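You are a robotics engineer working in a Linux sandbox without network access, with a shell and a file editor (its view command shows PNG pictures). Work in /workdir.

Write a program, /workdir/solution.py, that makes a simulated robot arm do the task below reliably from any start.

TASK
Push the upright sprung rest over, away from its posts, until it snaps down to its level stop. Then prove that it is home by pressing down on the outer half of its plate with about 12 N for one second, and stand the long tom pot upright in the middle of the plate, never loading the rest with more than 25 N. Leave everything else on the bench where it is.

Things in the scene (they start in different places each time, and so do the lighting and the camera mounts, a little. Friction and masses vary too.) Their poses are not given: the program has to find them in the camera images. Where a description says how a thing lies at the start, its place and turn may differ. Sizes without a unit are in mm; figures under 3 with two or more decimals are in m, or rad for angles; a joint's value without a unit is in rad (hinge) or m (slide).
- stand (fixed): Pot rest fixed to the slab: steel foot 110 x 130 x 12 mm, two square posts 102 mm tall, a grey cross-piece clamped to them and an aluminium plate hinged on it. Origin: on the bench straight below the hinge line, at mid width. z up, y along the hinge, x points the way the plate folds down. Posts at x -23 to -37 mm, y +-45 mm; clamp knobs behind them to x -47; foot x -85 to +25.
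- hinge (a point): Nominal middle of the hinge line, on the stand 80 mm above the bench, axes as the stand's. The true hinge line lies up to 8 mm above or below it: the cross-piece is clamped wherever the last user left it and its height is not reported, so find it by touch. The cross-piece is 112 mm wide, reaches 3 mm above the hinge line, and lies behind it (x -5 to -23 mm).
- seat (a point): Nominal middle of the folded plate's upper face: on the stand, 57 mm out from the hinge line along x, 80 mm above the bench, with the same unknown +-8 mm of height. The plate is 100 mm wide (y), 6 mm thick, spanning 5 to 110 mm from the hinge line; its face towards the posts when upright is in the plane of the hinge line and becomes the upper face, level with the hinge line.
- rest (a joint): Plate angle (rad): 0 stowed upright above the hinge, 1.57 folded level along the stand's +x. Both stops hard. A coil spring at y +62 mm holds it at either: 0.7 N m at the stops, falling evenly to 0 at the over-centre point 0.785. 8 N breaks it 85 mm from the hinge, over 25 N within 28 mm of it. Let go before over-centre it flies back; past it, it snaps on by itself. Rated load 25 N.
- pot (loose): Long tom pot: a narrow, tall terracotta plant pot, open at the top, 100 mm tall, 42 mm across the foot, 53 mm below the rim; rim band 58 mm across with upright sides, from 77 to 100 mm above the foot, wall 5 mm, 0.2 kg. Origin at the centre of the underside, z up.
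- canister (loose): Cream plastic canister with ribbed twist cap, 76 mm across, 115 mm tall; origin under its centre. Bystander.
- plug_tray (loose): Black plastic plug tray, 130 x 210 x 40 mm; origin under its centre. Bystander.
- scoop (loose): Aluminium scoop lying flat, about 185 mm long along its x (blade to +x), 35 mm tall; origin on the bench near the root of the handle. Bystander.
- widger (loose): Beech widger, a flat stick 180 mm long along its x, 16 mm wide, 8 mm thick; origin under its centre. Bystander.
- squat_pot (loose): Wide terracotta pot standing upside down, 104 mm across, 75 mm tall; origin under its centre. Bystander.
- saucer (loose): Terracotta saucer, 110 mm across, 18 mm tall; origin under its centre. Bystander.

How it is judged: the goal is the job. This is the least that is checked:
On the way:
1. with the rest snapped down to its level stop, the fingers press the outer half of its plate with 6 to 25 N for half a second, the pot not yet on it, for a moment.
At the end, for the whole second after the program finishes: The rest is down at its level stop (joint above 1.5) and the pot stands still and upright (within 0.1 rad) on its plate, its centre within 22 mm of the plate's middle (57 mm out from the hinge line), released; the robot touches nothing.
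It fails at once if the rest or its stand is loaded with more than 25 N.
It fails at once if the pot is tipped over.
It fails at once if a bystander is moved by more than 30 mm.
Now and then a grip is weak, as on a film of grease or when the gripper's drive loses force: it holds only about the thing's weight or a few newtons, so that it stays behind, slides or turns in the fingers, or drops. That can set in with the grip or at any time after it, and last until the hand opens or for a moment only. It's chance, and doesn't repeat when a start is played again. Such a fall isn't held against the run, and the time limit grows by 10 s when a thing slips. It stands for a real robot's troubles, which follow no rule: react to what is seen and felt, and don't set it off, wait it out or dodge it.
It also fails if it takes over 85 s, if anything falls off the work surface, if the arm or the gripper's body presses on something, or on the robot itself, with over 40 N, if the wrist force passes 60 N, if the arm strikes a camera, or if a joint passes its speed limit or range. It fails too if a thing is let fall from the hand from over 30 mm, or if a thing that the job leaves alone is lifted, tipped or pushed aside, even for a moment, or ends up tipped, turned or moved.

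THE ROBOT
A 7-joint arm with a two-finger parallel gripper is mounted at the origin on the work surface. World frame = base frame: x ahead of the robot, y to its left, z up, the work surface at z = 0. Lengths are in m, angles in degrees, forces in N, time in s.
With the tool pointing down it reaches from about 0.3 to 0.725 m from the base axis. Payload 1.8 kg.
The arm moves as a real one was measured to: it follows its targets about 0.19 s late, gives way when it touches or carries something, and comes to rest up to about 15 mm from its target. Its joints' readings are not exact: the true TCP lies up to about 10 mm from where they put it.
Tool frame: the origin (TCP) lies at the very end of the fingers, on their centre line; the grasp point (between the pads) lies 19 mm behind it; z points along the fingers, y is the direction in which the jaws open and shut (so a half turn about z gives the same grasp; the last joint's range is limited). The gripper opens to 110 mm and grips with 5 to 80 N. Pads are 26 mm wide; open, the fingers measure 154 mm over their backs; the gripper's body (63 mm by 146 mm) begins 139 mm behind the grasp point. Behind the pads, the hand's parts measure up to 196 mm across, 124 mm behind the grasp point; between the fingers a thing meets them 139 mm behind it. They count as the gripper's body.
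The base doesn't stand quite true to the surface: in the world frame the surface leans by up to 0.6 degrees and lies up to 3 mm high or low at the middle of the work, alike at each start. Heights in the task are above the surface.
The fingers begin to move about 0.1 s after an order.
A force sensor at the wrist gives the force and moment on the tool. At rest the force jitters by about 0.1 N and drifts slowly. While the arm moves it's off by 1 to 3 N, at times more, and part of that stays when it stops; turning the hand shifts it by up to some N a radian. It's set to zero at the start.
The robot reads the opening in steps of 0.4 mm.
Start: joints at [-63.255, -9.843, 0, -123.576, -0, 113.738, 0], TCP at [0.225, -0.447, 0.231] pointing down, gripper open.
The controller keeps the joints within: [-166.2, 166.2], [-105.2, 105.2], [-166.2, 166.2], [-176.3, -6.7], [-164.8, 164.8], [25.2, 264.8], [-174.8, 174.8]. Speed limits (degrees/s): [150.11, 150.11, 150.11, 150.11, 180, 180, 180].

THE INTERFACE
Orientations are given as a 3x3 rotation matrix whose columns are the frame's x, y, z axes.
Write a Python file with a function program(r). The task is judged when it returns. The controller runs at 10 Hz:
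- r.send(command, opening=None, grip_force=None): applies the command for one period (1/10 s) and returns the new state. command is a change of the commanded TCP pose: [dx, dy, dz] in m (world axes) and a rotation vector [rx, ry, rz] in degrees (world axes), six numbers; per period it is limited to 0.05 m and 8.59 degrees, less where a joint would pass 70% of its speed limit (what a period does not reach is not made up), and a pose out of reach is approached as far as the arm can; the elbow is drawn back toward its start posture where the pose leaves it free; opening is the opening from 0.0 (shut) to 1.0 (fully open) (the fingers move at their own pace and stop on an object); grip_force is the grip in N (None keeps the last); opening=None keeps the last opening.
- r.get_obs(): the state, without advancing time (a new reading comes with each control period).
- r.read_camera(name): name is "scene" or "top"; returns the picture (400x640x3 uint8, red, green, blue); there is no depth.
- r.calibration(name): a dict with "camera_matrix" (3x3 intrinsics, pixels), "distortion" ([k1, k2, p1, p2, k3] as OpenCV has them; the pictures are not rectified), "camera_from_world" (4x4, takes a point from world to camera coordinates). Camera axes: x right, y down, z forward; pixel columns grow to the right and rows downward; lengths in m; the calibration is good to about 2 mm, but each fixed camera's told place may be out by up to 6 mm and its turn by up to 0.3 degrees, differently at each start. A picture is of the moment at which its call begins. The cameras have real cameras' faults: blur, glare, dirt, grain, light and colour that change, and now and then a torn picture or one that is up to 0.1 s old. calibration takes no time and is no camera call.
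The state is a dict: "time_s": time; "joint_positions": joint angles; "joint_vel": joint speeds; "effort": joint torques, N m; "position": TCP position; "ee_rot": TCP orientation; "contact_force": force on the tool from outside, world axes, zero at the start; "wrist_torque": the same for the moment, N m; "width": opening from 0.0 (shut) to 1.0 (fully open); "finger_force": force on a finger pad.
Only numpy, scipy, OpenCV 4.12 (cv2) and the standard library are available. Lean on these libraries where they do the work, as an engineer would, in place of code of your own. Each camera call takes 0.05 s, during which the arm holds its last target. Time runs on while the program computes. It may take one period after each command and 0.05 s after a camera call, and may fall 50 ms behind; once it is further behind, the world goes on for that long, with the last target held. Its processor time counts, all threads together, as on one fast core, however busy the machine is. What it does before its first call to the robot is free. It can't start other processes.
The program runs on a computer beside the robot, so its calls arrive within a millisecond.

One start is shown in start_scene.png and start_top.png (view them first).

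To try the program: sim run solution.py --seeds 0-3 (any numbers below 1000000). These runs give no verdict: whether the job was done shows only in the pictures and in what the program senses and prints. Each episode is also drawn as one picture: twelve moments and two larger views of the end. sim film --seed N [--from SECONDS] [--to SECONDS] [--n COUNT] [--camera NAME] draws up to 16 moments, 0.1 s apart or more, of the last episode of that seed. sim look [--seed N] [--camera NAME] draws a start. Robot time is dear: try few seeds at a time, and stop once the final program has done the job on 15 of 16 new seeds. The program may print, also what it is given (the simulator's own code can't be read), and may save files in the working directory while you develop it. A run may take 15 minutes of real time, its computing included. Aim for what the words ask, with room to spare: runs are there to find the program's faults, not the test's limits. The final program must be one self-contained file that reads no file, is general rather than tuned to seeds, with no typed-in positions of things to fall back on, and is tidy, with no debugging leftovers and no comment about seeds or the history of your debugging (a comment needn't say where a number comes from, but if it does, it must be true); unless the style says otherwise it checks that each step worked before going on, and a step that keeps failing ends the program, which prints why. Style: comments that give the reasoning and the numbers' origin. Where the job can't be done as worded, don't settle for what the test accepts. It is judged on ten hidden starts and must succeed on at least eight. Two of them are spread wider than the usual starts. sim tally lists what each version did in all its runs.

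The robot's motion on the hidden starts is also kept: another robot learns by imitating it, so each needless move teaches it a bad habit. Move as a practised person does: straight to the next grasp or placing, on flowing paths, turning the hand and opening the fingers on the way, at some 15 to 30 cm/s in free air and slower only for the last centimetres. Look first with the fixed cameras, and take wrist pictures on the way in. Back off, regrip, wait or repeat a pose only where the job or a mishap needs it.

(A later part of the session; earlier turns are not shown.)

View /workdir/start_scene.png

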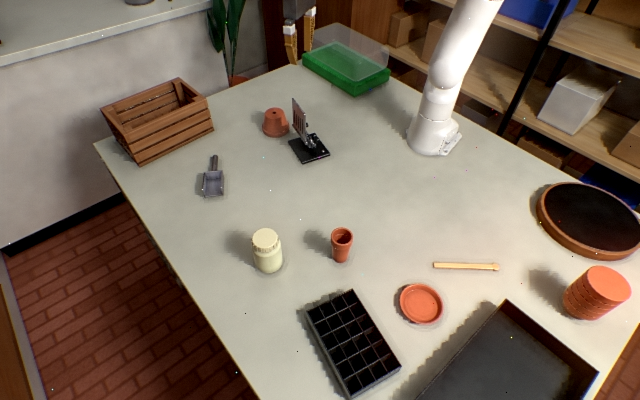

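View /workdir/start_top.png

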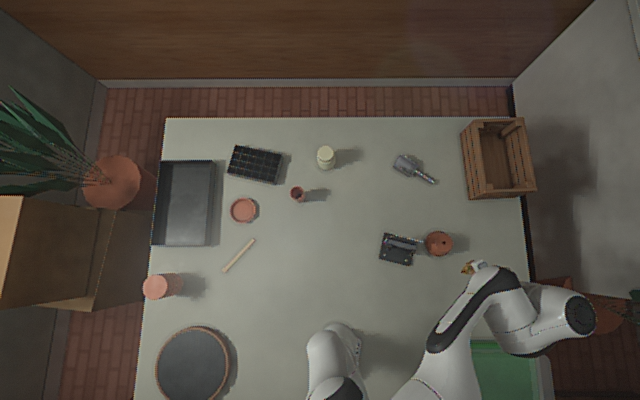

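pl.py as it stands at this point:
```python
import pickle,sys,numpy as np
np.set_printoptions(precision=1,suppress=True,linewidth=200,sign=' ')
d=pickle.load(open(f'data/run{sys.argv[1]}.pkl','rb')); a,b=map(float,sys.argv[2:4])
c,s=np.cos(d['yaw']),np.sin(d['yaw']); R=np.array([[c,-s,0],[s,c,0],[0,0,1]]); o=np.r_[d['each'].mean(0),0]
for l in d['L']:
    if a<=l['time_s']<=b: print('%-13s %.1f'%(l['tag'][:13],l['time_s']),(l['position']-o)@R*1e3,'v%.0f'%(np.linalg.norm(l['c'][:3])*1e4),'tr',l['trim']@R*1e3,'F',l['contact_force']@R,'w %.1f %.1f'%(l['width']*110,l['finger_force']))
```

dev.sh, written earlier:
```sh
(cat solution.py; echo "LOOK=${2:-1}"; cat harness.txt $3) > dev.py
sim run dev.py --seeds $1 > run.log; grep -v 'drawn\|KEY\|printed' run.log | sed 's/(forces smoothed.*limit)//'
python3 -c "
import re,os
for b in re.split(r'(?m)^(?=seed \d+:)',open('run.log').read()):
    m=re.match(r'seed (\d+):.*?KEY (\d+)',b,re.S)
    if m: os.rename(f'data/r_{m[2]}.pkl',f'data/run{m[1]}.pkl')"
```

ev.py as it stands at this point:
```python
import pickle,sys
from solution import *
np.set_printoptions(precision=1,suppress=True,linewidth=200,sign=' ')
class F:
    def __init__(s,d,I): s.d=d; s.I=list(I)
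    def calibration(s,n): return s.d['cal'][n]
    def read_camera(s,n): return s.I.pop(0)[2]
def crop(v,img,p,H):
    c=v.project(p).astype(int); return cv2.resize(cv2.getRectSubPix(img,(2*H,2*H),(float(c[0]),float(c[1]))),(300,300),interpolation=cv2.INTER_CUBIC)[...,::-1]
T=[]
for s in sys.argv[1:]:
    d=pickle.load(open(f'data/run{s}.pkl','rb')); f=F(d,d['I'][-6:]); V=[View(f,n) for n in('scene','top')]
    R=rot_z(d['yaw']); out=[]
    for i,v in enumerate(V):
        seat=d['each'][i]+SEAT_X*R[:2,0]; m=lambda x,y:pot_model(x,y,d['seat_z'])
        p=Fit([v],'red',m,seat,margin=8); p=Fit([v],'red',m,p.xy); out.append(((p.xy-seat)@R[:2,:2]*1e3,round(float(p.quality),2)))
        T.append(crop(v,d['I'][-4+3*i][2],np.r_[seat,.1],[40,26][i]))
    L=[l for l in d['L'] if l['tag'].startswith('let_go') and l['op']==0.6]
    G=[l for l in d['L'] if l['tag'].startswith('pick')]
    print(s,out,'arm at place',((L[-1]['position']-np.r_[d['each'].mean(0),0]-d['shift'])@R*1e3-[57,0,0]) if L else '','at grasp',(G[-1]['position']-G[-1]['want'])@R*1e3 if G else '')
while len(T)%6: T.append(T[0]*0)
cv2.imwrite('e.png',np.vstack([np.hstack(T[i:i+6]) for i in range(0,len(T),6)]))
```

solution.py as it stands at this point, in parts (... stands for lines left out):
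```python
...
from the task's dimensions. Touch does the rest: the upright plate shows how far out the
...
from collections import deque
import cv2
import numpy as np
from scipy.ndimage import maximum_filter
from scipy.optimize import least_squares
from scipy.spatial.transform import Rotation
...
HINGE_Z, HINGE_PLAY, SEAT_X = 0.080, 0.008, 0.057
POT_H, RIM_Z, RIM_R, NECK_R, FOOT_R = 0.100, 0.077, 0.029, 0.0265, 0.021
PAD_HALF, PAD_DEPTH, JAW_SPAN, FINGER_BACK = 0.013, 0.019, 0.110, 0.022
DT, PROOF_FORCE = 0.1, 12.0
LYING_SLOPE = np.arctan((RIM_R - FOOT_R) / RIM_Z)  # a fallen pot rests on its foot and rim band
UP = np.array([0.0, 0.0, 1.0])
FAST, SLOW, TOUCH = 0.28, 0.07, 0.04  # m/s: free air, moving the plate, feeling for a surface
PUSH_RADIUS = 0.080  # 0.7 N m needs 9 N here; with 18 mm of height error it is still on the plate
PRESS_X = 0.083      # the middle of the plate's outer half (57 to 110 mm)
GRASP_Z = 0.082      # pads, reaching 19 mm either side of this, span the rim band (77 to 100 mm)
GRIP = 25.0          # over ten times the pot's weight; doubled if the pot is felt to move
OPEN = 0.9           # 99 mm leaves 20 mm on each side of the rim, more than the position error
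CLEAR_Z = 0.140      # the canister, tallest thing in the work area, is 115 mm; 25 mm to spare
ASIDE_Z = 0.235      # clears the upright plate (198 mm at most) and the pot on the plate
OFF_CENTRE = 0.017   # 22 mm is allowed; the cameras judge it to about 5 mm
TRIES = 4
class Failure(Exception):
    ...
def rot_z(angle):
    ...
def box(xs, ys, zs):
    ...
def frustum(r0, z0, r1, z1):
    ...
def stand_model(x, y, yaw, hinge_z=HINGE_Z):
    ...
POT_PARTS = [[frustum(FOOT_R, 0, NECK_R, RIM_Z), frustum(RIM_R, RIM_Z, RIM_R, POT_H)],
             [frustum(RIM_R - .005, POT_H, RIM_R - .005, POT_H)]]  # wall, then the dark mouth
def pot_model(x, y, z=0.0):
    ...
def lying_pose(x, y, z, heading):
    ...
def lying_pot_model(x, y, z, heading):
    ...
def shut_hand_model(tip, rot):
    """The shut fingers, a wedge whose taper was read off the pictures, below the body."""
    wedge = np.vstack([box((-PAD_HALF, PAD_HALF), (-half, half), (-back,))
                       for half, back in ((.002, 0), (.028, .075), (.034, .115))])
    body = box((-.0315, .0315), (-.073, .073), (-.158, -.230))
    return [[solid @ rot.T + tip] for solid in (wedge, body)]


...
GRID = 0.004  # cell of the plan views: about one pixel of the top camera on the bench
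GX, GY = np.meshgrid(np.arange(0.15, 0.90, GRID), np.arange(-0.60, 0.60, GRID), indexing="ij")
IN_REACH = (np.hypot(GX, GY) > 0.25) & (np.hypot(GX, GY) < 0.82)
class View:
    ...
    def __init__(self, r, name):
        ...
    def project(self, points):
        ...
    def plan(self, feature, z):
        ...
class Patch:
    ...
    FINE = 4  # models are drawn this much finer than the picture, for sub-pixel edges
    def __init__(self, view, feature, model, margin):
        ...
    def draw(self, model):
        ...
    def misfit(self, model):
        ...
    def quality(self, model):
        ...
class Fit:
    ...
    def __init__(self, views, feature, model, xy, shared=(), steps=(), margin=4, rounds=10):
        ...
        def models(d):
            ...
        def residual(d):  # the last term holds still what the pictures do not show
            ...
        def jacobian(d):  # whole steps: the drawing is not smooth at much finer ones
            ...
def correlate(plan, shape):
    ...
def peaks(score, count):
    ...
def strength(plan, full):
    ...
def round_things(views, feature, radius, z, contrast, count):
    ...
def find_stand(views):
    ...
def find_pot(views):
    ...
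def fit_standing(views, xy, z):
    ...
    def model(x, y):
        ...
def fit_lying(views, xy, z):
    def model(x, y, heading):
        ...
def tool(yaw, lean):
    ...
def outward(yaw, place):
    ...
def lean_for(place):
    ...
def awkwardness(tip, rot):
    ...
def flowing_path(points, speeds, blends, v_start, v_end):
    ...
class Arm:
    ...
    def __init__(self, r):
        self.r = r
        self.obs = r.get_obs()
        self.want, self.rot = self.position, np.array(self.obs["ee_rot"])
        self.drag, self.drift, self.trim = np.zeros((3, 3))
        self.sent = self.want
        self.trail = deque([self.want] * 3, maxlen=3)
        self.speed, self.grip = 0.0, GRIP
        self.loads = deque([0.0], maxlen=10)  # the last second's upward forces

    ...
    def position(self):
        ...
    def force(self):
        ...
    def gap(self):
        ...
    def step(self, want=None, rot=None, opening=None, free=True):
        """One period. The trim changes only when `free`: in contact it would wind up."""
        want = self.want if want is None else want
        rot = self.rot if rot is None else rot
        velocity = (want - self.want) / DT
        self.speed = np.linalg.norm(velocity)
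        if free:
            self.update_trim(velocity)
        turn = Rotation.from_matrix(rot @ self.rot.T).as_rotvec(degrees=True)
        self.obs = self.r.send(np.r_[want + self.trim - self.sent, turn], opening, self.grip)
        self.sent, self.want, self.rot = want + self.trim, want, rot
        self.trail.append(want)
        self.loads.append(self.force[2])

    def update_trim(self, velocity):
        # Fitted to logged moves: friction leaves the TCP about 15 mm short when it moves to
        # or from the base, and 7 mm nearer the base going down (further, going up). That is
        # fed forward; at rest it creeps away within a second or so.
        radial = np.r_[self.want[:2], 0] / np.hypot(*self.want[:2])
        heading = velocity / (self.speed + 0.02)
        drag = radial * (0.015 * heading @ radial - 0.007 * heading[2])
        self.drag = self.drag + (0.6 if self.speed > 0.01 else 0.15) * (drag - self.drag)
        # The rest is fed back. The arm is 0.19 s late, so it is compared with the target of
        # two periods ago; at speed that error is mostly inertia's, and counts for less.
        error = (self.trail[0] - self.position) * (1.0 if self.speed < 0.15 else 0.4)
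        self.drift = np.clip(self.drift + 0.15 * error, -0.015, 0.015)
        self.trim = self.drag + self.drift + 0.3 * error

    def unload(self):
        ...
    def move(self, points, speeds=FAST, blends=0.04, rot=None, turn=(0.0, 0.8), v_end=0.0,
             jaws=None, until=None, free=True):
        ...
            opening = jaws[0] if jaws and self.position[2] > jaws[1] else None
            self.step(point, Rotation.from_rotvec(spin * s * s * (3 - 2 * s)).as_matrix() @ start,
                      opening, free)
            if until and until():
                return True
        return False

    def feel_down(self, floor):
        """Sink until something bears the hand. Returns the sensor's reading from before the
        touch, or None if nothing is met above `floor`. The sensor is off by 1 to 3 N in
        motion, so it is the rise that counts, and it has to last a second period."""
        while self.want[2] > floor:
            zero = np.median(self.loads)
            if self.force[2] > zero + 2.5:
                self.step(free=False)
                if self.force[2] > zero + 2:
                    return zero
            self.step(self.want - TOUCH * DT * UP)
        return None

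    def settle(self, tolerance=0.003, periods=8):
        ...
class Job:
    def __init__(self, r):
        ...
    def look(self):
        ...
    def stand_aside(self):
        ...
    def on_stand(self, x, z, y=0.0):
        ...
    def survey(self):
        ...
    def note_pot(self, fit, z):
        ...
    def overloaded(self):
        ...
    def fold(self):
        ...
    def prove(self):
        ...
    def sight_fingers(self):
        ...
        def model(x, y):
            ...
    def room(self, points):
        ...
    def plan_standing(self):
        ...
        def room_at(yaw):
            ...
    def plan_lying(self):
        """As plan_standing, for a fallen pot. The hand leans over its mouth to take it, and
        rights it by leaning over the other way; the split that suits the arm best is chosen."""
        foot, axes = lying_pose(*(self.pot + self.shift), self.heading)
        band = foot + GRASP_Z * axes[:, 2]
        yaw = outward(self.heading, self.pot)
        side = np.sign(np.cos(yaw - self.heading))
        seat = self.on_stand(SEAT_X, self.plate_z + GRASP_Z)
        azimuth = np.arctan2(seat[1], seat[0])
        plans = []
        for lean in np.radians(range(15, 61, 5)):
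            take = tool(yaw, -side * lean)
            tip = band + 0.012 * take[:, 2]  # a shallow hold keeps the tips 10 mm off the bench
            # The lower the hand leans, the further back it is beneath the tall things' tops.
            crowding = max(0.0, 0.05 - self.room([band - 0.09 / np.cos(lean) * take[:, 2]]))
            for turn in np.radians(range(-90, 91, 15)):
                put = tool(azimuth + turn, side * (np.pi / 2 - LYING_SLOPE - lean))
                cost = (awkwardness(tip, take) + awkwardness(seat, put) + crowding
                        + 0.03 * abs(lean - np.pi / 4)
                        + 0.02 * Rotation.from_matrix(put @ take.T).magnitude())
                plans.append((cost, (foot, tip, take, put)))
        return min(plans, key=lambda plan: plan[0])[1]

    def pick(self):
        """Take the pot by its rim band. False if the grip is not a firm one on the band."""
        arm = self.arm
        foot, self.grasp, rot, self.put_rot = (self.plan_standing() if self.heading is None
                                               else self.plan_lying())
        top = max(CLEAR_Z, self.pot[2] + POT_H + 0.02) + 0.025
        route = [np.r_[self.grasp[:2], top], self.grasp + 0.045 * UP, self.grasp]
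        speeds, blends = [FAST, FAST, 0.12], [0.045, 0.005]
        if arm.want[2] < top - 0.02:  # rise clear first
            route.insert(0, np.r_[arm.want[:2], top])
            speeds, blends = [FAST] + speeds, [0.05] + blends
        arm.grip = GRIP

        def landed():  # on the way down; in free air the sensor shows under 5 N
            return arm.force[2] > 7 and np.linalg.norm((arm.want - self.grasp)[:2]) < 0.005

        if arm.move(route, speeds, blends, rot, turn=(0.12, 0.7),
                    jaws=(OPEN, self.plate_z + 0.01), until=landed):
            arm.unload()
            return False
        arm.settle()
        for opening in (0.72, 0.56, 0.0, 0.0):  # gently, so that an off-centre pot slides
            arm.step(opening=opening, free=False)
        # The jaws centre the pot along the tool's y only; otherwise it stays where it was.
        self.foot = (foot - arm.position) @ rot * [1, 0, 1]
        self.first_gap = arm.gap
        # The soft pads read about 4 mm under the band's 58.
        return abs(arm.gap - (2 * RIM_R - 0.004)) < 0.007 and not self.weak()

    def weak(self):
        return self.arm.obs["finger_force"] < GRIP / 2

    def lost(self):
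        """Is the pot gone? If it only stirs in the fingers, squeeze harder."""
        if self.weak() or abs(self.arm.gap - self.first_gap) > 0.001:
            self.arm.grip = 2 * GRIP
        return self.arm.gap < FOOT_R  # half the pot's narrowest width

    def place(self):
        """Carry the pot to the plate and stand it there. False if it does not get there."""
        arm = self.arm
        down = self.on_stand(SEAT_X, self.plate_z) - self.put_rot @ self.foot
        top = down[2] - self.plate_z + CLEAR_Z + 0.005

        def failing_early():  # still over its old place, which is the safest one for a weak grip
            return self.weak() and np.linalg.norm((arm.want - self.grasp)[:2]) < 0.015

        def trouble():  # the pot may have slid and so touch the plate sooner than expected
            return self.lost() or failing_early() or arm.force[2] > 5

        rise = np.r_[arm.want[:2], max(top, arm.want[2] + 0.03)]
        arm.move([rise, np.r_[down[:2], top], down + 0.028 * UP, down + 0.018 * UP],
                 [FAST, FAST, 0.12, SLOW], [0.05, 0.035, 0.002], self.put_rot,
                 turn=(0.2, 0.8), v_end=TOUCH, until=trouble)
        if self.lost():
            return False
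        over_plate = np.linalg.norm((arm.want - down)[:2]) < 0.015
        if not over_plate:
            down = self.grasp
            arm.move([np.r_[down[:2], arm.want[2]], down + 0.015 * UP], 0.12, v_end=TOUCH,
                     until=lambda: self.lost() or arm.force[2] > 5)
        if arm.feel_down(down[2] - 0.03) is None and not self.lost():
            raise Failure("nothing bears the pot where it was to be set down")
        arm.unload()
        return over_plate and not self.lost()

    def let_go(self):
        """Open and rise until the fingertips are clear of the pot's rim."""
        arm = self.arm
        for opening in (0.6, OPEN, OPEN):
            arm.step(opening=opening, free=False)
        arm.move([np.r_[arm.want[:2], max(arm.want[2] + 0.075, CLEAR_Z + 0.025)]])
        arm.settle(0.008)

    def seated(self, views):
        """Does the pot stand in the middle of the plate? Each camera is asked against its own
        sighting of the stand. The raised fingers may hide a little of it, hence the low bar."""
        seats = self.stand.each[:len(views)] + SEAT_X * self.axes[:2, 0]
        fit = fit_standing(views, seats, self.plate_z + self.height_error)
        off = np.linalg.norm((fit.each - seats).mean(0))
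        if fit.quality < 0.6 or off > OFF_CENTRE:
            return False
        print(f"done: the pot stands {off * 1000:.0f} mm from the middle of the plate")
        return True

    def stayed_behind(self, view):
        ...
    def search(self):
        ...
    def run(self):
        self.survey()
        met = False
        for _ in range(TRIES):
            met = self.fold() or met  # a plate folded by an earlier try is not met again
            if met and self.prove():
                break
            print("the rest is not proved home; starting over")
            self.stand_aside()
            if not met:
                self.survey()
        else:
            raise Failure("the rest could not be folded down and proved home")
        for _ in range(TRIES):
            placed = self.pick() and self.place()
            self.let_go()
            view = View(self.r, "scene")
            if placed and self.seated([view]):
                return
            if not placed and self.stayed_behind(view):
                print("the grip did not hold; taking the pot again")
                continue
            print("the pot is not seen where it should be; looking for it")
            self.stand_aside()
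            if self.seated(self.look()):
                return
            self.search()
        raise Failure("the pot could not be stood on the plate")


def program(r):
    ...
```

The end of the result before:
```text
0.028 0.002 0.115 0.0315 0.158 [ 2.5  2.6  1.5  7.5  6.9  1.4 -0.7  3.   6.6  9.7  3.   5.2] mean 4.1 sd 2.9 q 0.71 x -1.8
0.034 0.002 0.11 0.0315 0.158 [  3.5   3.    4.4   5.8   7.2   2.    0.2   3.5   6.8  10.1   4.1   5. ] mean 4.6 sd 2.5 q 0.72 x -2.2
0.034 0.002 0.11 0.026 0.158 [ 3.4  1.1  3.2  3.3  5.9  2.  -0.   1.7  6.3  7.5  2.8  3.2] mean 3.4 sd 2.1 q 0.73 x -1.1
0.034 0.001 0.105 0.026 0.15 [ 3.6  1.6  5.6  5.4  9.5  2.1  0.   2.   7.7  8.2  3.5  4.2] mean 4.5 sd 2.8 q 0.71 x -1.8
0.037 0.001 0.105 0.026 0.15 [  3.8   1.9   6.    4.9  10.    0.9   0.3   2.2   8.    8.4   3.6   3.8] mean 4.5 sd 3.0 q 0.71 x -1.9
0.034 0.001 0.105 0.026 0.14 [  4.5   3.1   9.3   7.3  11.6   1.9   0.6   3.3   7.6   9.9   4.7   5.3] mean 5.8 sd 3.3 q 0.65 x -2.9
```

```bash
cd /workdir; python3 - <<'E'
s=open('solution.py').read()
def rep(a,b):
    global s
    assert s.count(a)==1,a
    s=s.replace(a,b)
rep("(.028, .075), (.034, .115)","(.034, .078), (.034, .110)")
rep("box((-.0315, .0315), (-.073","box((-.026, .026), (-.073")
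rep('"""The shut fingers, a wedge whose taper was read off the pictures, below the body."""','"""The shut fingers, a wedge, below the gripper\'s body; sizes matched to the pictures."""')
rep('''        return self.arm.gap < FOOT_R  # half the pot's narrowest width
''','''        return self.arm.gap < FOOT_R or self.arm.obs["finger_force"] < 0.2  # shut, or on nothing
''')
rep('''        if arm.feel_down(down[2] - 0.03) is None and not self.lost():
            raise Failure("nothing bears the pot where it was to be set down")
        arm.unload()
        return over_plate and not self.lost()
''','''        borne = arm.feel_down(down[2] - 0.025, until=self.lost) is not None
        arm.unload()
        return over_plate and borne
''')
rep("def feel_down(self, floor):","def feel_down(self, floor, until=lambda: False):")
rep("while self.want[2] > floor:","while self.want[2] > floor and not until():")
open('solution.py','w').write(s)
E
cat > drop.txt <<'E'

_send=Rec.send
def send(s,c,o=None,g=None):
    # fault injection: let the pot slide out once, some periods into the carry
    n=getattr(s,'n',0)
    if n or (s.L and s.job.arm.gap>.03 and s.L[-1]['finger_force']>15): s.n=n=n+1
    if AT<=n<AT+2: o=.56
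    if n==AT+2: o=0.
    return _send(s,c,o,g)
Rec.send=send
E
(cat drop.txt; echo AT=3) > inj.txt; bash dev.sh 12 0 inj.txt;  (cat drop.txt; echo AT=13) > inj.txt; bash dev.sh 13,14 0 inj.txt; cp pics/$(ls -t pics | grep _13.png| head -1) a.png;  cp pics/$(ls -t pics | grep _14.png| head -1) b.png
```

View /workdir/a.png

View /workdir/b.png

```text
seed 12: ran (23.47 s, 0.38 s of it while the program computed)
  peaks : {'wrist_N': 13.35, 'joint_speed': 0.33}
    stand at [ 0.602 -0.133] facing -13 deg, pot at [0.454 0.137]
    plate met +1 mm from where it was seen
    fingers seen +10 mm across from where they were sent
    pressed with 12.1 N for 1 s, plate at 85 mm
    the grip did not hold; taking the pot again
    the grip did not hold; taking the pot again
    done: the pot stands 6 mm from the middle of the plate
    T 22.025
1 run
seed 13: ran (27.37 s, 1.52 s of it while the program computed)
  peaks : {'wrist_N': 13.79, 'joint_speed': 0.4}
    stand at [ 0.472 -0.185] facing -9 deg, pot at [0.589 0.193]
    plate met -2 mm from where it was seen
    fingers seen +10 mm across from where they were sent
    pressed with 12.1 N for 1 s, plate at 87 mm
    the pot is not seen where it should be; looking for it
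    pot found lying at [ 0.553 -0.052  0.   ]
    done: the pot stands 5 mm from the middle of the plate
    T 25.925
seed 14: stopped at 51.99 s: the program stopped with an error, or used up its computing time (51.99 s, 5.24 s of it while the program computed)
  peaks : {'wrist_N': 14.75, 'joint_speed': 0.67}
    Traceback (most recent call last):
      File "/workdir/dev.py", line 841, in program
        pickle.dump(dict(L=R.L,I=R.I,cal=R.cal,each=j.stand.each,yaw=j.yaw,shift=j.shift,seat_z=getattr(j,'plate_z',.08)+j.height_error),open(f'/workdir/data/r_{k}.pkl','wb'))
        ~~~~~~~~~~~^^^^^^^^^^^^^^^^^^^^^^^^^^^^^^^^^^^^^^^^^^^^^^^^^^^^^^^^^^^^^^^^^^^^^^^^^^^^^^^^^^^^^^^^^^^^^^^^^^^^^^^^^^^^^^^^^^^^^^^^^^^^^^^^^^^^^^^^^^^^^^^^^^^^^^^^^^^^
    OSError: [Errno 27] File too large
    stand at [ 0.448 -0.066] facing 15 deg, pot at [0.6   0.069]
    plate met -4 mm from where it was seen
    fingers seen +11 mm across from where they were sent
    pressed with 11.9 N for 1 s, plate at 80 mm
    the pot is not seen where it should be; looking for it
    pot found lying at [ 0.615 -0.338  0.   ]
    the pot is not seen where it should be; looking for it
    pot found lying at [ 0.58  -0.411  0.   ]
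    the pot is not seen where it should be; looking for it
    pot found lying at [ 0.566 -0.413  0.   ]
    the pot is not seen where it should be; looking for it
    pot found lying at [ 0.548 -0.413  0.   ]
    stopped: the pot could not be stood on the plate
    T 51.9917
2 run
```

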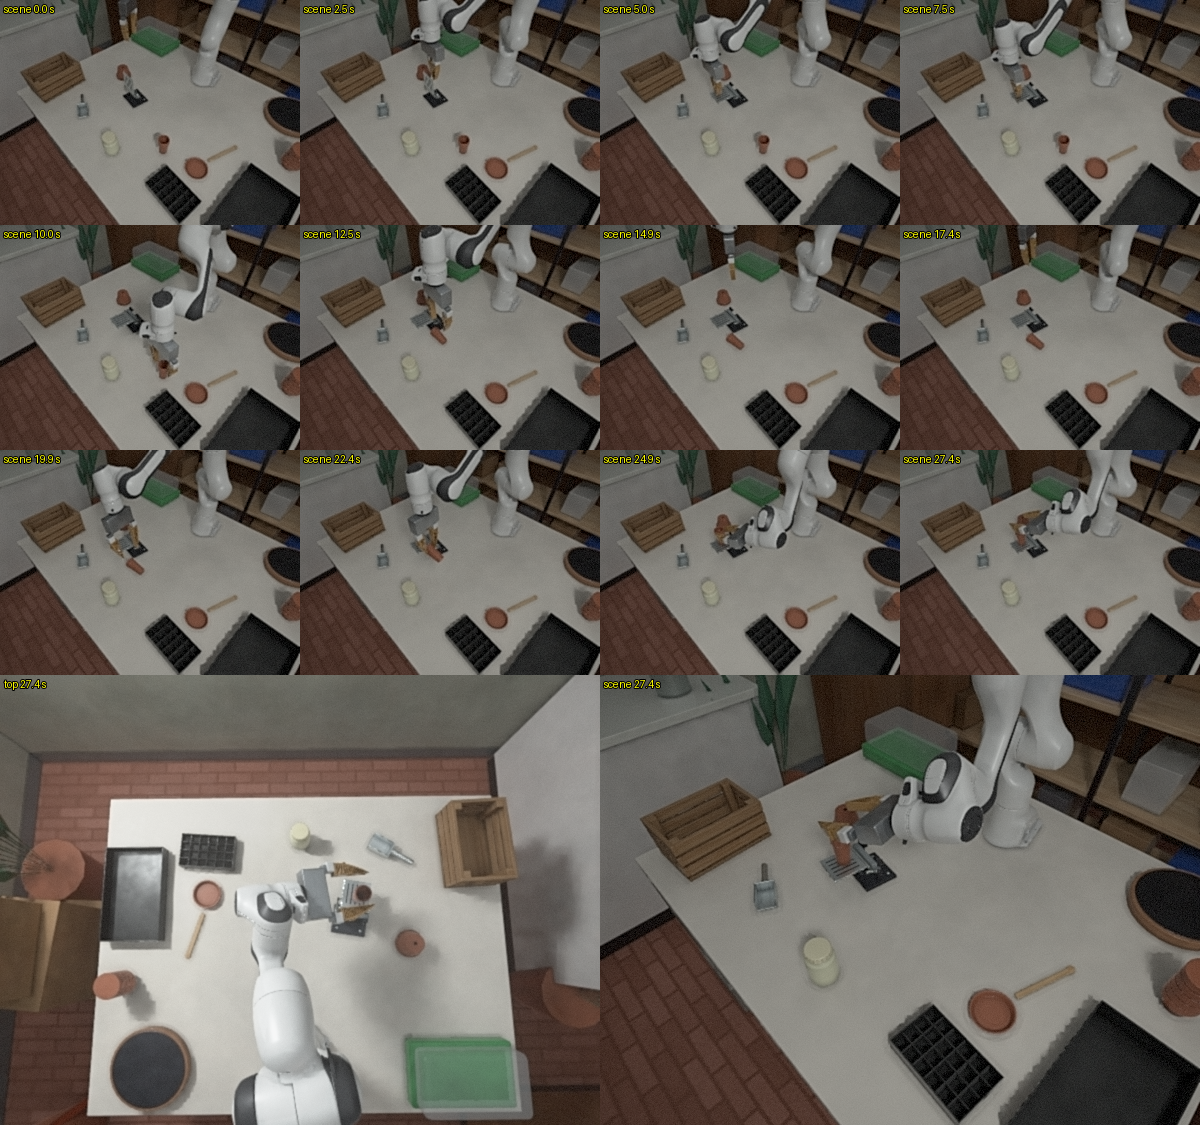

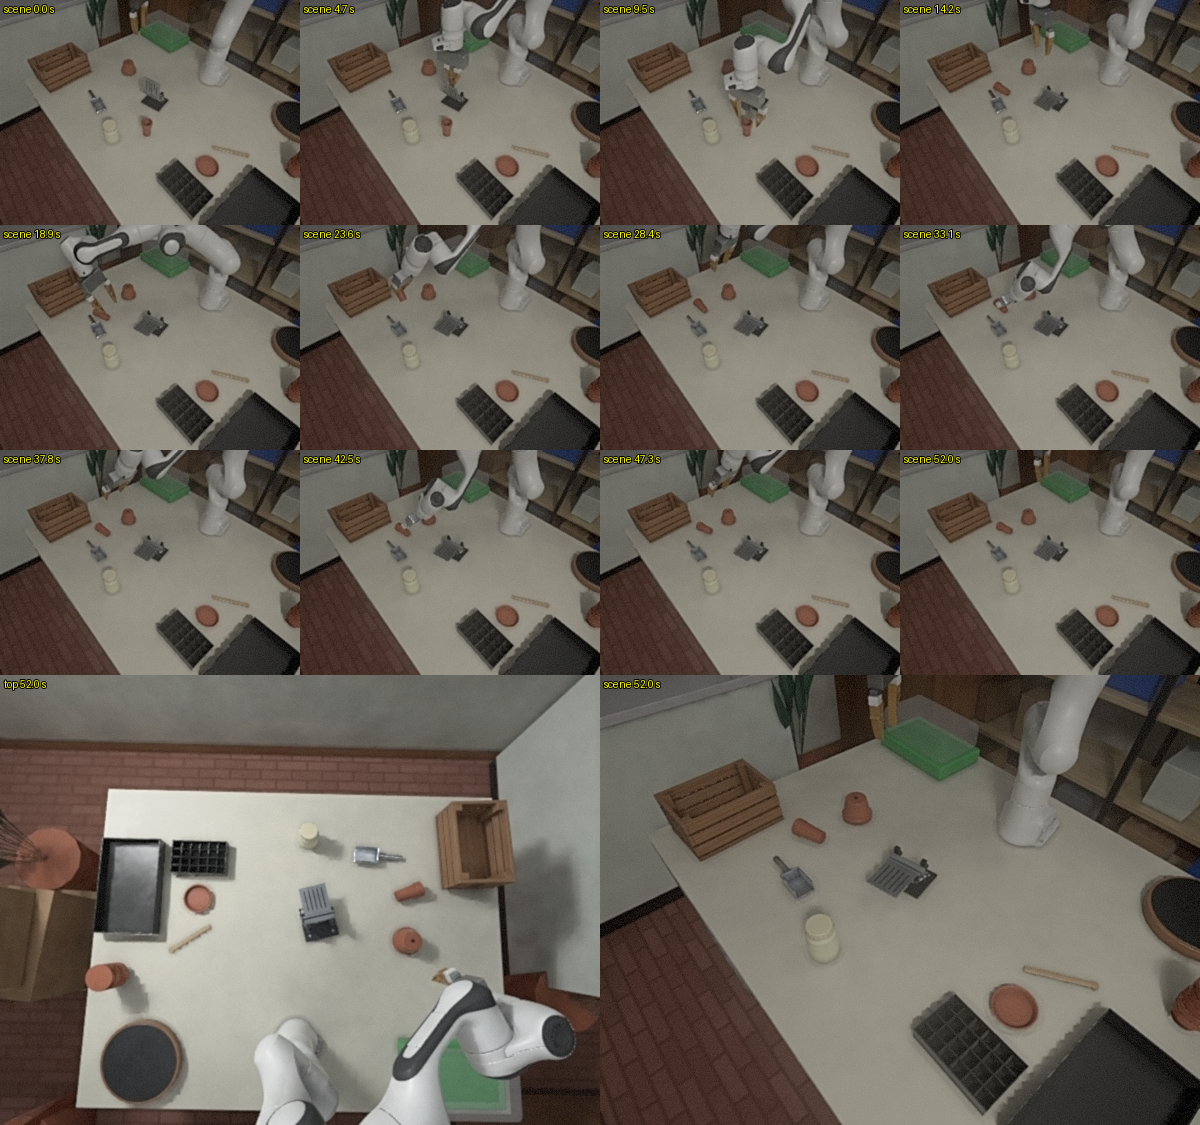

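```bash
cd /workdir; python3 pl.py 12 10 19.5 | cut -c1-130; rm -f data/r_*
```

```text
step/move     10.0 [-203.5  218.7  104.9] v140 tr [ 4.2  0.9 -1.3] F [-0.2 -0.6  0.5] w 98.8 0.0
step/move     10.1 [-203.3  218.8   89.4] v100 tr [ 4.6  1.2 -1.2] F [ 0.5  0.2 -0.9] w 98.8 0.0
step/move     10.2 [-202.8  219.3   76.2] v27 tr [ 3.9  1.  -0.3] F [ 0.3 -0.8 -1.4] w 98.8 0.0
step/settle   10.3 [-203.   219.9   66.6] v10 tr [ 3.2  0.5  0.2] F [ 1.1 -0.2 -0.8] w 98.8 0.0
step/settle   10.4 [-203.4  220.4   62.1] v7 tr [ 2.7  0.  -0. ] F [-0.3 -0.1 -0.5] w 98.8 0.0
step/pick     10.5 [-203.3  220.8   61.5] v0 tr [ 2.7  0.  -0. ] F [-0.4 -0.2  0.7] w 98.8 0.0
step/pick     10.6 [-203.1  221.2   61.6] v0 tr [ 2.7  0.  -0. ] F [-0.2 -0.  -0. ] w 83.0 0.0
step/pick     10.7 [-203.1  221.4   61.6] v0 tr [ 2.7  0.  -0. ] F [-0.3 -0.3  0.3] w 65.3 0.0
step/pick     10.8 [-203.   221.6   61.7] v0 tr [ 2.7  0.  -0. ] F [-0.6 -0.3  1.1] w 54.0 25.0
step/move     10.9 [-203.   221.6   61.7] v68 tr [-1.5 -3.   0.6] F [-0.6 -0.3  0.9] w 54.0 25.2
step/move     11.0 [-203.   221.5   61.7] v106 tr [-3.9 -4.6  0.8] F [ 0.  -0.1 -1.7] w 54.0 25.2
step/move     11.1 [-203.   220.8   63. ] v169 tr [-5.1 -5.   0.6] F [ 0.1 -0.5 -2.5] w 54.0 25.2
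step/move     11.2 [-202.9  219.8   69.6] v244 tr [-5.6 -5.3  1.2] F [ 0.4 -0.1 -1.4] w 60.4 0.0
step/let_go   11.3 [-203.8  218.    84.4] v0 tr [-5.6 -5.3  1.2] F [-0.7  0.4 -1.6] w 61.5 0.0
step/let_go   11.4 [-203.6  217.2  101.8] v0 tr [-5.6 -5.3  1.2] F [-0.8  0.3 -0.3] w 52.4 50.0
step/let_go   11.5 [-203.6  216.9  112.6] v0 tr [-5.6 -5.3  1.2] F [-0.3 -0.3  1.6] w 78.1 0.0
step/move     11.6 [-203.8  216.9  117.4] v54 tr [-4.3 -3.3  2.9] F [-0.1 -0.1  0.9] w 96.6 0.0
step/move     11.7 [-204.4  217.   118.2] v78 tr [-4.5 -3.1  1.5] F [-0.7  0.3  0.3] w 98.8 0.0
step/move     11.8 [-205.4  217.   119.4] v152 tr [-4.9 -3.7  1.4] F [-0.5 -0.3 -0.9] w 98.8 0.0
step/move     11.9 [-206.   217.   125.3] v202 tr [-4.9 -3.7  1.7] F [-0.1  0.5 -1.4] w 98.8 0.0
step/move     12.0 [-205.6  217.   138.3] v160 tr [-4.6 -3.5  2.3] F [ 0.3 -0.9 -0.2] w 98.8 0.0
step/move     12.1 [-204.2  217.4  156.7] v118 tr [-3.5 -2.4  4.9] F [ 1.1  1.2  1.1] w 98.8 0.0
step/move     12.2 [-202.8  218.1  175.3] v49 tr [-2.8 -1.7  6.6] F [-1.4 -0.5  0.4] w 98.8 0.0
step/settle   12.3 [-202.   218.9  189.5] v6 tr [-2.5 -1.2  6.3] F [ 0.2 -0.2  1.4] w 98.8 0.0
step/move     12.6 [-202.6  219.5  197.1] v78 tr [ 2.3  1.6  4.8] F [-0.7  0.2  0.1] w 98.8 0.0
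step/move     12.7 [-202.8  219.4  196.1] v131 tr [ 5.3  3.   2.8] F [-0.7  0.3  0.5] w 98.8 0.0
step/move     12.8 [-203.3  219.1  191.8] v168 tr [ 6.6  3.6  3.5] F [-1.2 -0.3  1.3] w 98.8 0.0
step/move     12.9 [-200.5  220.4  183.1] v242 tr [ 7.1  3.9  3.4] F [-0.3  0.4  2.7] w 98.8 0.0
step/move     13.0 [-196.3  222.3  167.3] v224 tr [ 6.7  3.6  3. ] F [ 0.6  0.4  0.7] w 98.8 0.0
step/move     13.1 [-194.3  223.2  144.8] v172 tr [ 5.3  2.4  0.9] F [ 0.8  0.4  1. ] w 98.8 0.0
step/move     13.2 [-195.2  223.   120.7] v136 tr [ 4.1  1.5 -0.7] F [ 0.1 -0.4 -1. ] w 98.8 0.0
step/move     13.3 [-197.1  222.1  100.2] v121 tr [ 3.8  1.1 -0.8] F [ 0.4 -0.6 -1.6] w 98.8 0.0
step/move     13.4 [-198.5  221.3   84.8] v84 tr [ 4.1  0.9  0.9] F [-0.5 -0.  -0.9] w 98.8 0.0
step/move     13.5 [-199.   220.9   73.9] v20 tr [ 3.8  0.5  2.5] F [-0.4 -0.5 -0.9] w 98.8 0.0
step/settle   13.6 [-199.2  220.6   67.3] v6 tr [ 3.3  0.1  2.6] F [ 0.3 -0.2 -0.5] w 98.8 0.0
step/settle   13.7 [-199.1  220.4   64.8] v13 tr [ 2.9 -0.3  1.4] F [-0.5 -0.4 -0.3] w 98.8 0.0
step/pick     13.8 [-198.7  220.5   64.7] v0 tr [ 2.9 -0.3  1.4] F [-0.3 -0.2  0.1] w 98.8 0.0
step/pick     13.9 [-198.3  220.7   64.7] v0 tr [ 2.9 -0.3  1.4] F [-0.2  0.   0.5] w 83.0 0.0
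step/pick     14.0 [-198.2  220.8   64.8] v0 tr [ 2.9 -0.3  1.4] F [-0.2  0.   0.2] w 65.3 0.0
step/pick     14.1 [-198.2  220.9   64.8] v0 tr [ 2.9 -0.3  1.4] F [-0.2 -0.1  0.7] w 53.6 25.0
step/move     14.2 [-198.2  220.9   64.8] v62 tr [-1.7 -2.9  0.9] F [-0.5 -0.1  0.5] w 53.6 25.0
step/move     14.3 [-198.4  220.7   64.6] v102 tr [-4.2 -4.4  0.6] F [-0.   0.3  0.6] w 53.6 10.0
step/move     14.4 [-198.5  220.6   65.8] v13 tr [-3.4 -4.1  0.4] F [-0.4  0.1 -0.8] w 53.6 9.4
step/feel_dow 14.5 [-198.1  220.7   68.4] v56 tr [ 0.8 -2.   1.3] F [-0.3  0.2 -1.2] w 51.3 49.3
step/feel_dow 14.6 [-197.6  220.8   69.8] v18 tr [ 2.3 -1.2  4.8] F [-0.3 -0.  -1.5] w 51.3 49.3
step/feel_dow 14.7 [-197.5  220.6   69.8] v29 tr [ 2.7 -1.   6. ] F [-0.4 -0.  -1.8] w 51.3 49.3
step/feel_dow 14.8 [-197.5  220.5   69.8] v46 tr [ 2.8 -1.   5.4] F [-0.3 -0.1 -1.7] w 51.3 49.3
step/feel_dow 14.9 [-198.1  220.1   69. ] v52 tr [ 2.7 -1.   4.2] F [-0.5 -0.1 -1.2] w 51.3 49.3
step/feel_dow 15.0 [-199.2  219.5   66.6] v54 tr [ 2.9 -0.9  2.8] F [-1.2 -0.8 10.1] w 51.3 49.2
step/feel_dow 15.1 [-198.9  219.6   66.6] v0 tr [ 2.9 -0.9  2.8] F [-2.4 -1.1  7.7] w 51.3 49.2
step/let_go   15.2 [-198.9  219.6   66.6] v126 tr [ 2.9 -0.9  2.8] F [-2.4 -1.2  7.7] w 51.3 49.2
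step/let_go   15.3 [-198.9  219.8   66.6] v0 tr [ 2.9 -0.9  2.8] F [-0.  -0.1  0.7] w 63.8 0.0
step/let_go   15.4 [-198.9  219.8   66.6] v0 tr [ 2.9 -0.9  2.8] F [-0.3 -0.2  0.1] w 89.0 0.0
step/move     15.5 [-198.9  219.8   66.6] v69 tr [-1.8 -3.5  3.7] F [-0.2 -0.1 -0.1] w 97.7 0.0
step/move     15.6 [-198.7  219.9   67. ] v92 tr [-4.3 -4.9  3.7] F [-0.4 -0.  -0.7] w 98.8 0.0
step/move     15.7 [-197.8  220.2   69.7] v154 tr [-5.7 -5.6  3.6] F [-0.  -0.3 -0.1] w 98.8 0.0
step/move     15.8 [-198.9  219.5   76.5] v216 tr [-6.4 -6.   3.8] F [-0.6  0.3 -1.9] w 98.8 0.0
step/move     15.9 [-201.2  218.2   89.6] v219 tr [-6.6 -6.1  4.2] F [-0.9 -0.9 -2. ] w 98.8 0.0
step/move     16.0 [-202.2  217.7  109.7] v160 tr [-6.1 -5.8  4.7] F [ 1.   0.8 -0. ] w 98.8 0.0
step/move     16.1 [-201.8  217.9  132.6] v111 tr [-4.7 -5.   6.9] F [-0.3  0.6  0.8] w 98.8 0.0
step/move     16.2 [-201.1  218.3  152.5] v40 tr [-3.6 -4.4  7.2] F [-0.4 -0.4  1.1] w 98.8 0.0
step/settle   16.3 [-200.6  218.5  165.6] v16 tr [-2.8 -3.9  5.9] F [-0.2 -0.4  2.4] w 98.8 0.0
step/move     16.5 [-200.9  218.2  170.2] v43 tr [-1.6 -3.3  3.9] F [-0.4 -0.1  0.1] w 98.8 0.0
step/move     16.6 [-201.1  217.9  169.2] v127 tr [ 3.5 -0.4  2.9] F [-0.3  0.6  0.8] w 98.8 0.0
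step/move     16.7 [-201.9  217.3  165.7] v164 tr [ 5.4  0.6  3.6] F [ 0.5 -0.4  1.2] w 98.8 0.0
step/move     16.8 [-200.7  217.8  157.4] v208 tr [ 6.3  1.1  3.6] F [-0.7 -0.1  2.1] w 98.8 0.0
step/move     16.9 [-198.4  219.   142.5] v165 tr [ 6.6  1.3  1.8] F [ 0.2 -0.4  2. ] w 98.8 0.0
step/move     17.0 [-197.5  219.5  123. ] v136 tr [ 5.7  0.8  0.1] F [ 0.7 -1.   0.2] w 98.8 0.0
step/move     17.1 [-198.   219.3  103.6] v135 tr [ 5.   0.4 -1.5] F [-0.3 -0.1 -0.7] w 98.8 0.0
step/move     17.2 [-198.8  219.    87. ] v91 tr [ 4.8  0.3 -0.6] F [-0.1  0.7 -0.3] w 98.8 0.0
step/move     17.3 [-199.6  218.7   74. ] v20 tr [ 4.  -0.2  1. ] F [-0.1  0.4 -0.8] w 98.8 0.0
step/settle   17.4 [-200.3  218.4   65.7] v9 tr [ 3.5 -0.6  1.7] F [-0.9 -0.  -0.5] w 98.8 0.0
step/pick     17.5 [-200.6  218.2   62.6] v0 tr [ 3.5 -0.6  1.7] F [-0.3  0.  -0.2] w 98.8 0.0
step/pick     17.6 [-200.2  218.4   62.6] v0 tr [ 3.5 -0.6  1.7] F [-0.3 -0.1  0.1] w 83.0 0.0
step/pick     17.7 [-199.9  218.6   62.7] v0 tr [ 3.5 -0.6  1.7] F [-0.3 -0.4  0.1] w 65.3 0.0
step/pick     17.8 [-199.8  218.7   62.8] v0 tr [ 3.5 -0.6  1.7] F [-0.6 -0.5  0.2] w 52.4 24.6
step/move     17.9 [-199.8  218.7   62.8] v61 tr [-1.1 -3.1  1.1] F [-0.5 -0.1  0.3] w 52.4 24.6
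step/move     18.0 [-199.8  218.7   62.8] v105 tr [-3.7 -4.6  1.1] F [-0.2  0.2 -1. ] w 52.4 24.6
step/move     18.1 [-200.1  218.5   64. ] v169 tr [-4.9 -5.2  1.1] F [-0.7 -0.6 -2.9] w 52.4 24.6
step/move     18.2 [-200.6  218.1   69.7] v242 tr [-5.5 -5.5  1.5] F [ 0.6  0.5 -2.5] w 52.4 24.6
step/move     18.3 [-202.8  216.9   82.9] v285 tr [-5.7 -5.6  2.5] F [ 0.3 -0.1 -3.5] w 52.4 24.6
step/move     18.4 [-204.   216.3  105.3] v271 tr [-5.2 -5.4  3.5] F [-1.7 -0.4 -3.8] w 52.4 24.6
step/move     18.5 [-203.3  216.6  134.5] v256 tr [-3.6 -4.6  4.4] F [-0.4  0.4 -1.3] w 52.4 24.6
step/move     18.6 [-200.2  215.6  165.2] v260 tr [-0.3 -2.8  4.9] F [-1.5 -0.6 -0.5] w 52.4 24.6
step/move     18.7 [-191.9  210.5  191.6] v265 tr [ 2.9 -1.   4.6] F [-2.5  2.1  1.2] w 52.4 24.6
step/move     18.8 [-177.2  199.9  208.3] v284 tr [ 4.8 -0.3  4.3] F [-1.7  3.1  1.2] w 52.4 24.6
step/move     18.9 [-158.4  183.4  215. ] v289 tr [ 6.3 -0.6  3.6] F [-1.2  0.7  0.4] w 52.4 24.6
step/move     19.0 [-137.4  163.5  214.6] v284 tr [ 7.2 -0.7  2.6] F [-0.3 -0.1 -1.3] w 52.4 24.6
step/move     19.1 [-115.4  142.7  211. ] v281 tr [ 7.9 -0.6  2.2] F [-0.9 -0.5 -1. ] w 52.4 24.6
step/move     19.2 [-93.4 122.2 207.3] v277 tr [ 8.3 -0.4  2.5] F [-0.6 -0.1 -1.8] w 52.4 24.6
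step/move     19.3 [-71.9 102.4 205.3] v276 tr [ 8.6 -0.1  2.9] F [ 0.4  1.3 -0.8] w 52.4 24.6
step/move     19.4 [-50.9  82.9 205. ] v276 tr [ 8.8  0.2  3.3] F [ 1.3  0.4 -0.9] w 52.4 24.6
```

```bash
cd /workdir; python3 - <<'E'
s=open('solution.py').read()
def rep(a,b):
    global s
    assert s.count(a)==1,a
    s=s.replace(a,b)
rep('''        turn = Rotation.from_matrix(rot @ self.rot.T).as_rotvec(degrees=True)
''','''        # A turn that the controller cut short (near the end of reach) is not made up, so
        # whatever exceeds the usual 3 degrees of error is ordered again, a little at a time.
        turn = Rotation.from_matrix(rot @ self.rot.T).as_rotvec(degrees=True)
        behind = Rotation.from_matrix(self.turns[0] @ np.transpose(self.obs["ee_rot"]))
        behind = behind.as_rotvec(degrees=True)
        turn += 0.15 * behind * max(0.0, 1 - 3 / (np.linalg.norm(behind) + 1e-9))
''')
rep('''        self.loads.append(self.force[2])
''','''        self.turns.append(rot)
        self.loads.append(self.force[2])
        self.squeezes.append(self.obs["finger_force"])
''')
rep('''        self.loads = deque([0.0], maxlen=10)  # the last second's upward forces
''','''        self.turns = deque([self.rot] * 3, maxlen=3)
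        self.loads = deque([0.0], maxlen=10)  # the last second's upward forces
        self.squeezes = deque([0.0], maxlen=3)
''')
rep('''        self.drift = np.clip(self.drift + 0.15 * error, -0.015, 0.015)
''','''        if np.linalg.norm(self.force) < 7:  # never push through something
            self.drift = self.drift + 0.15 * np.clip(error, -0.02, 0.02)
''')
rep("self.drift + 0.3 * error","self.drift + 0.3 * np.clip(error, -0.02, 0.02)")
rep('''self.arm.obs["finger_force"] < 0.2  # shut, or on nothing''','''max(self.arm.squeezes) < 0.2  # shut, or on nothing''')
rep("range(15, 61, 5)","range(0, 61, 5)")
rep("cost = (awkwardness(tip, take) + awkwardness(seat, put) + crowding","cost = (2 * awkwardness(tip, take) + awkwardness(seat, put) + crowding")
a=s.index("    def pick(self)"); b=s.index("    def weak(self)")
s=s[:a]+'''    def reach(self):
        """Bring the open fingers round the pot's rim band. False if they land on something."""
        arm = self.arm
        self.foot, self.grasp, rot, self.put_rot = (self.plan_standing() if self.heading is None
                                                    else self.plan_lying())
        top = max(CLEAR_Z, self.pot[2] + POT_H + 0.02) + 0.025
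        route = [np.r_[self.grasp[:2], top], self.grasp + 0.045 * UP, self.grasp]
        speeds, blends = [FAST, FAST, 0.12], [0.045, 0.005]
        if arm.want[2] < top - 0.02:  # rise clear first
            route.insert(0, np.r_[arm.want[:2], top])
            speeds, blends = [FAST] + speeds, [0.05] + blends

        def landed():  # on the way down; in free air the sensor shows under 5 N
            return arm.force[2] > 7 and np.linalg.norm((arm.want - self.grasp)[:2]) < 0.005

        if arm.move(route, speeds, blends, rot, turn=(0.12, 0.7),
                    jaws=(OPEN, self.plate_z + 0.01), until=landed):
            arm.unload()
            return False
        arm.settle()
        return True

    def close(self):
        """Grip. True if what is between the fingers is as wide as the rim band."""
        arm = self.arm
        arm.grip = GRIP
        for opening in (0.72, 0.56, 0.0, 0.0):  # gently, so that an off-centre pot slides
            arm.step(opening=opening, free=False)
        # The foot in the tool's frame. The jaws centre it along y; otherwise it stays put.
        self.foot_in_hand = (self.foot - arm.position) @ arm.rot * [1, 0, 1]
        self.first_gap = arm.gap
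        return abs(arm.gap - (2 * RIM_R - 0.004)) < 0.007  # the soft pads give about 4 mm

'''+s[b:]
a=s.index("    def place(self)"); b=s.index("    def seated(self")
s=s[:a]+'''    def carry(self):
        """Carry the pot to the plate and stand it there. Returns "placed", "lost", or
        "put back" if the grip failed while the pot was still over its old place."""
        arm = self.arm
        if self.weak():
            return "put back"
        down = self.on_stand(SEAT_X, self.plate_z) - self.put_rot @ self.foot_in_hand
        top = down[2] - self.plate_z + CLEAR_Z + 0.005
        held_as = arm.rot

        def over(point):
            return np.linalg.norm((arm.want - point)[:2]) < 0.015

        def borne_early():  # a pot that has slid in the fingers lands sooner than expected
            return arm.force[2] > 5

        def trouble():
            return (self.lost() or (self.weak() and over(self.grasp))
                    or (borne_early() and over(down)))

        rise = np.r_[arm.want[:2], max(top, arm.want[2] + 0.03)]
        arm.move([rise, np.r_[down[:2], top], down + 0.028 * UP, down + 0.018 * UP],
                 [FAST, FAST, 0.12, SLOW], [0.05, 0.035, 0.002], self.put_rot,
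                 turn=(0.2, 0.8), v_end=TOUCH, until=trouble)
        if self.lost():
            return "lost"
        outcome = "placed" if over(down) else "put back"
        if outcome == "put back":
            down = self.grasp
            arm.move([np.r_[down[:2], min(arm.want[2], down[2] + 0.015)]], SLOW, rot=held_as,
                     v_end=TOUCH, until=lambda: self.lost() or borne_early())
        if arm.feel_down(down[2] - 0.025, until=self.lost) is None:
            outcome = "lost"
        arm.unload()
        return outcome

    def open(self):
        for opening in (0.6, OPEN, OPEN):
            self.arm.step(opening=opening, free=False)

    def transfer(self):
        """Take the pot to the plate, and end with the open hand above it. True if it got there."""
        arm, outcome = self.arm, "missed"
        if self.reach():
            for _ in range(TRIES):
                outcome = self.carry() if self.close() else "missed"
                self.open()
                if outcome != "put back":
                    break
                print("the grip is weak; gripping again")
                arm.move([self.grasp], SLOW)
                arm.settle()
        # The fingertips were 37 mm below the rim, so this clears it by as much again.
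        arm.move([np.r_[arm.want[:2], np.clip(arm.want[2] + 0.075, CLEAR_Z + 0.025, 0.26)]])
        arm.settle(0.008)
        return outcome == "placed"

'''+s[b:]
rep('''            placed = self.pick() and self.place()
            self.let_go()
''','''            placed = self.transfer()
''')
open('solution.py','w').write(s)
E
sed -i "s/I=R.I,/I=R.I[:12]+R.I[12:][-24:],/" harness.txt
sed -i "s/startswith('let_go')/startswith('open')/; s/startswith('pick')/startswith('close')/" ev.py
(cat drop.txt; echo AT=13) > inj.txt; bash dev.sh 14,15,16,18,19 0 inj.txt
```

```text
seed 14: ran (31.47 s, 1.93 s of it while the program computed)
  peaks : {'wrist_N': 13.41, 'joint_speed': 0.57}
    stand at [ 0.448 -0.066] facing 15 deg, pot at [0.6   0.069]
    plate met -4 mm from where it was seen
    fingers seen +11 mm across from where they were sent
    pressed with 11.9 N for 1 s, plate at 80 mm
    the pot is not seen where it should be; looking for it
    pot found lying at [ 0.575 -0.385  0.   ]
    the pot is not seen where it should be; looking for it
    done: the pot stands 6 mm from the middle of the plate
    T 29.875
seed 15: ran (31.21 s, 1.36 s of it while the program computed)
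  peaks : {'wrist_N': 14.43, 'joint_speed': 0.38}
    stand at [0.434 0.228] facing -18 deg, pot at [ 0.514 -0.215]
    plate met +5 mm from where it was seen
    fingers seen +4 mm across from where they were sent
    pressed with 12.3 N for 1 s, plate at 85 mm
    the pot is not seen where it should be; looking for it
    pot found lying at [ 0.388 -0.122  0.   ]
    done: the pot stands 9 mm from the middle of the plate
    T 29.7583
seed 16: ran (32.64 s, 1.74 s of it while the program computed)
  peaks : {'wrist_N': 13.66, 'joint_speed': 0.39}
    stand at [ 0.574 -0.183] facing -6 deg, pot at [0.55  0.116]
    plate met -1 mm from where it was seen
    fingers seen +13 mm across from where they were sent
    pressed with 12.2 N for 1 s, plate at 85 mm
    the grip did not hold; taking the pot again
    the pot is not seen where it should be; looking for it
    pot found standing at [ 0.595 -0.075  0.   ]
    done: the pot stands 1 mm from the middle of the plate
    T 31.1917
seed 18: ran (52.91 s, 4.66 s of it while the program computed)
  peaks : {'wrist_N': 21.6, 'joint_speed': 0.4}
    stand at [ 0.534 -0.093] facing -17 deg, pot at [0.419 0.073]
    plate met +1 mm from where it was seen
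    fingers seen +13 mm across from where they were sent
    pressed with 12.1 N for 1 s, plate at 73 mm
    the pot is not seen where it should be; looking for it
    pot found lying at [0.716 0.087 0.   ]
    the pot is not seen where it should be; looking for it
    pot found lying at [0.716 0.087 0.   ]
    the pot is not seen where it should be; looking for it
    pot found lying at [0.716 0.087 0.   ]
    the pot is not seen where it should be; looking for it
    pot found lying at [0.716 0.087 0.   ]
    stopped: the pot could not be stood on the plate
    T 51.6083
seed 19: ran (30.25 s, 1.3 s of it while the program computed)
  peaks : {'wrist_N': 13.79, 'joint_speed': 0.66}
    stand at [ 0.512 -0.12 ] facing -17 deg, pot at [0.419 0.293]
    plate met +1 mm from where it was seen
    fingers seen +10 mm across from where they were sent
    pressed with 12.2 N for 1 s, plate at 86 mm
    the pot is not seen where it should be; looking for it
    pot found lying at [0.48  0.033 0.   ]
    the pot is not seen where it should be; looking for it
    done: the pot stands 7 mm from the middle of the plate
    T 28.65
5 run
```

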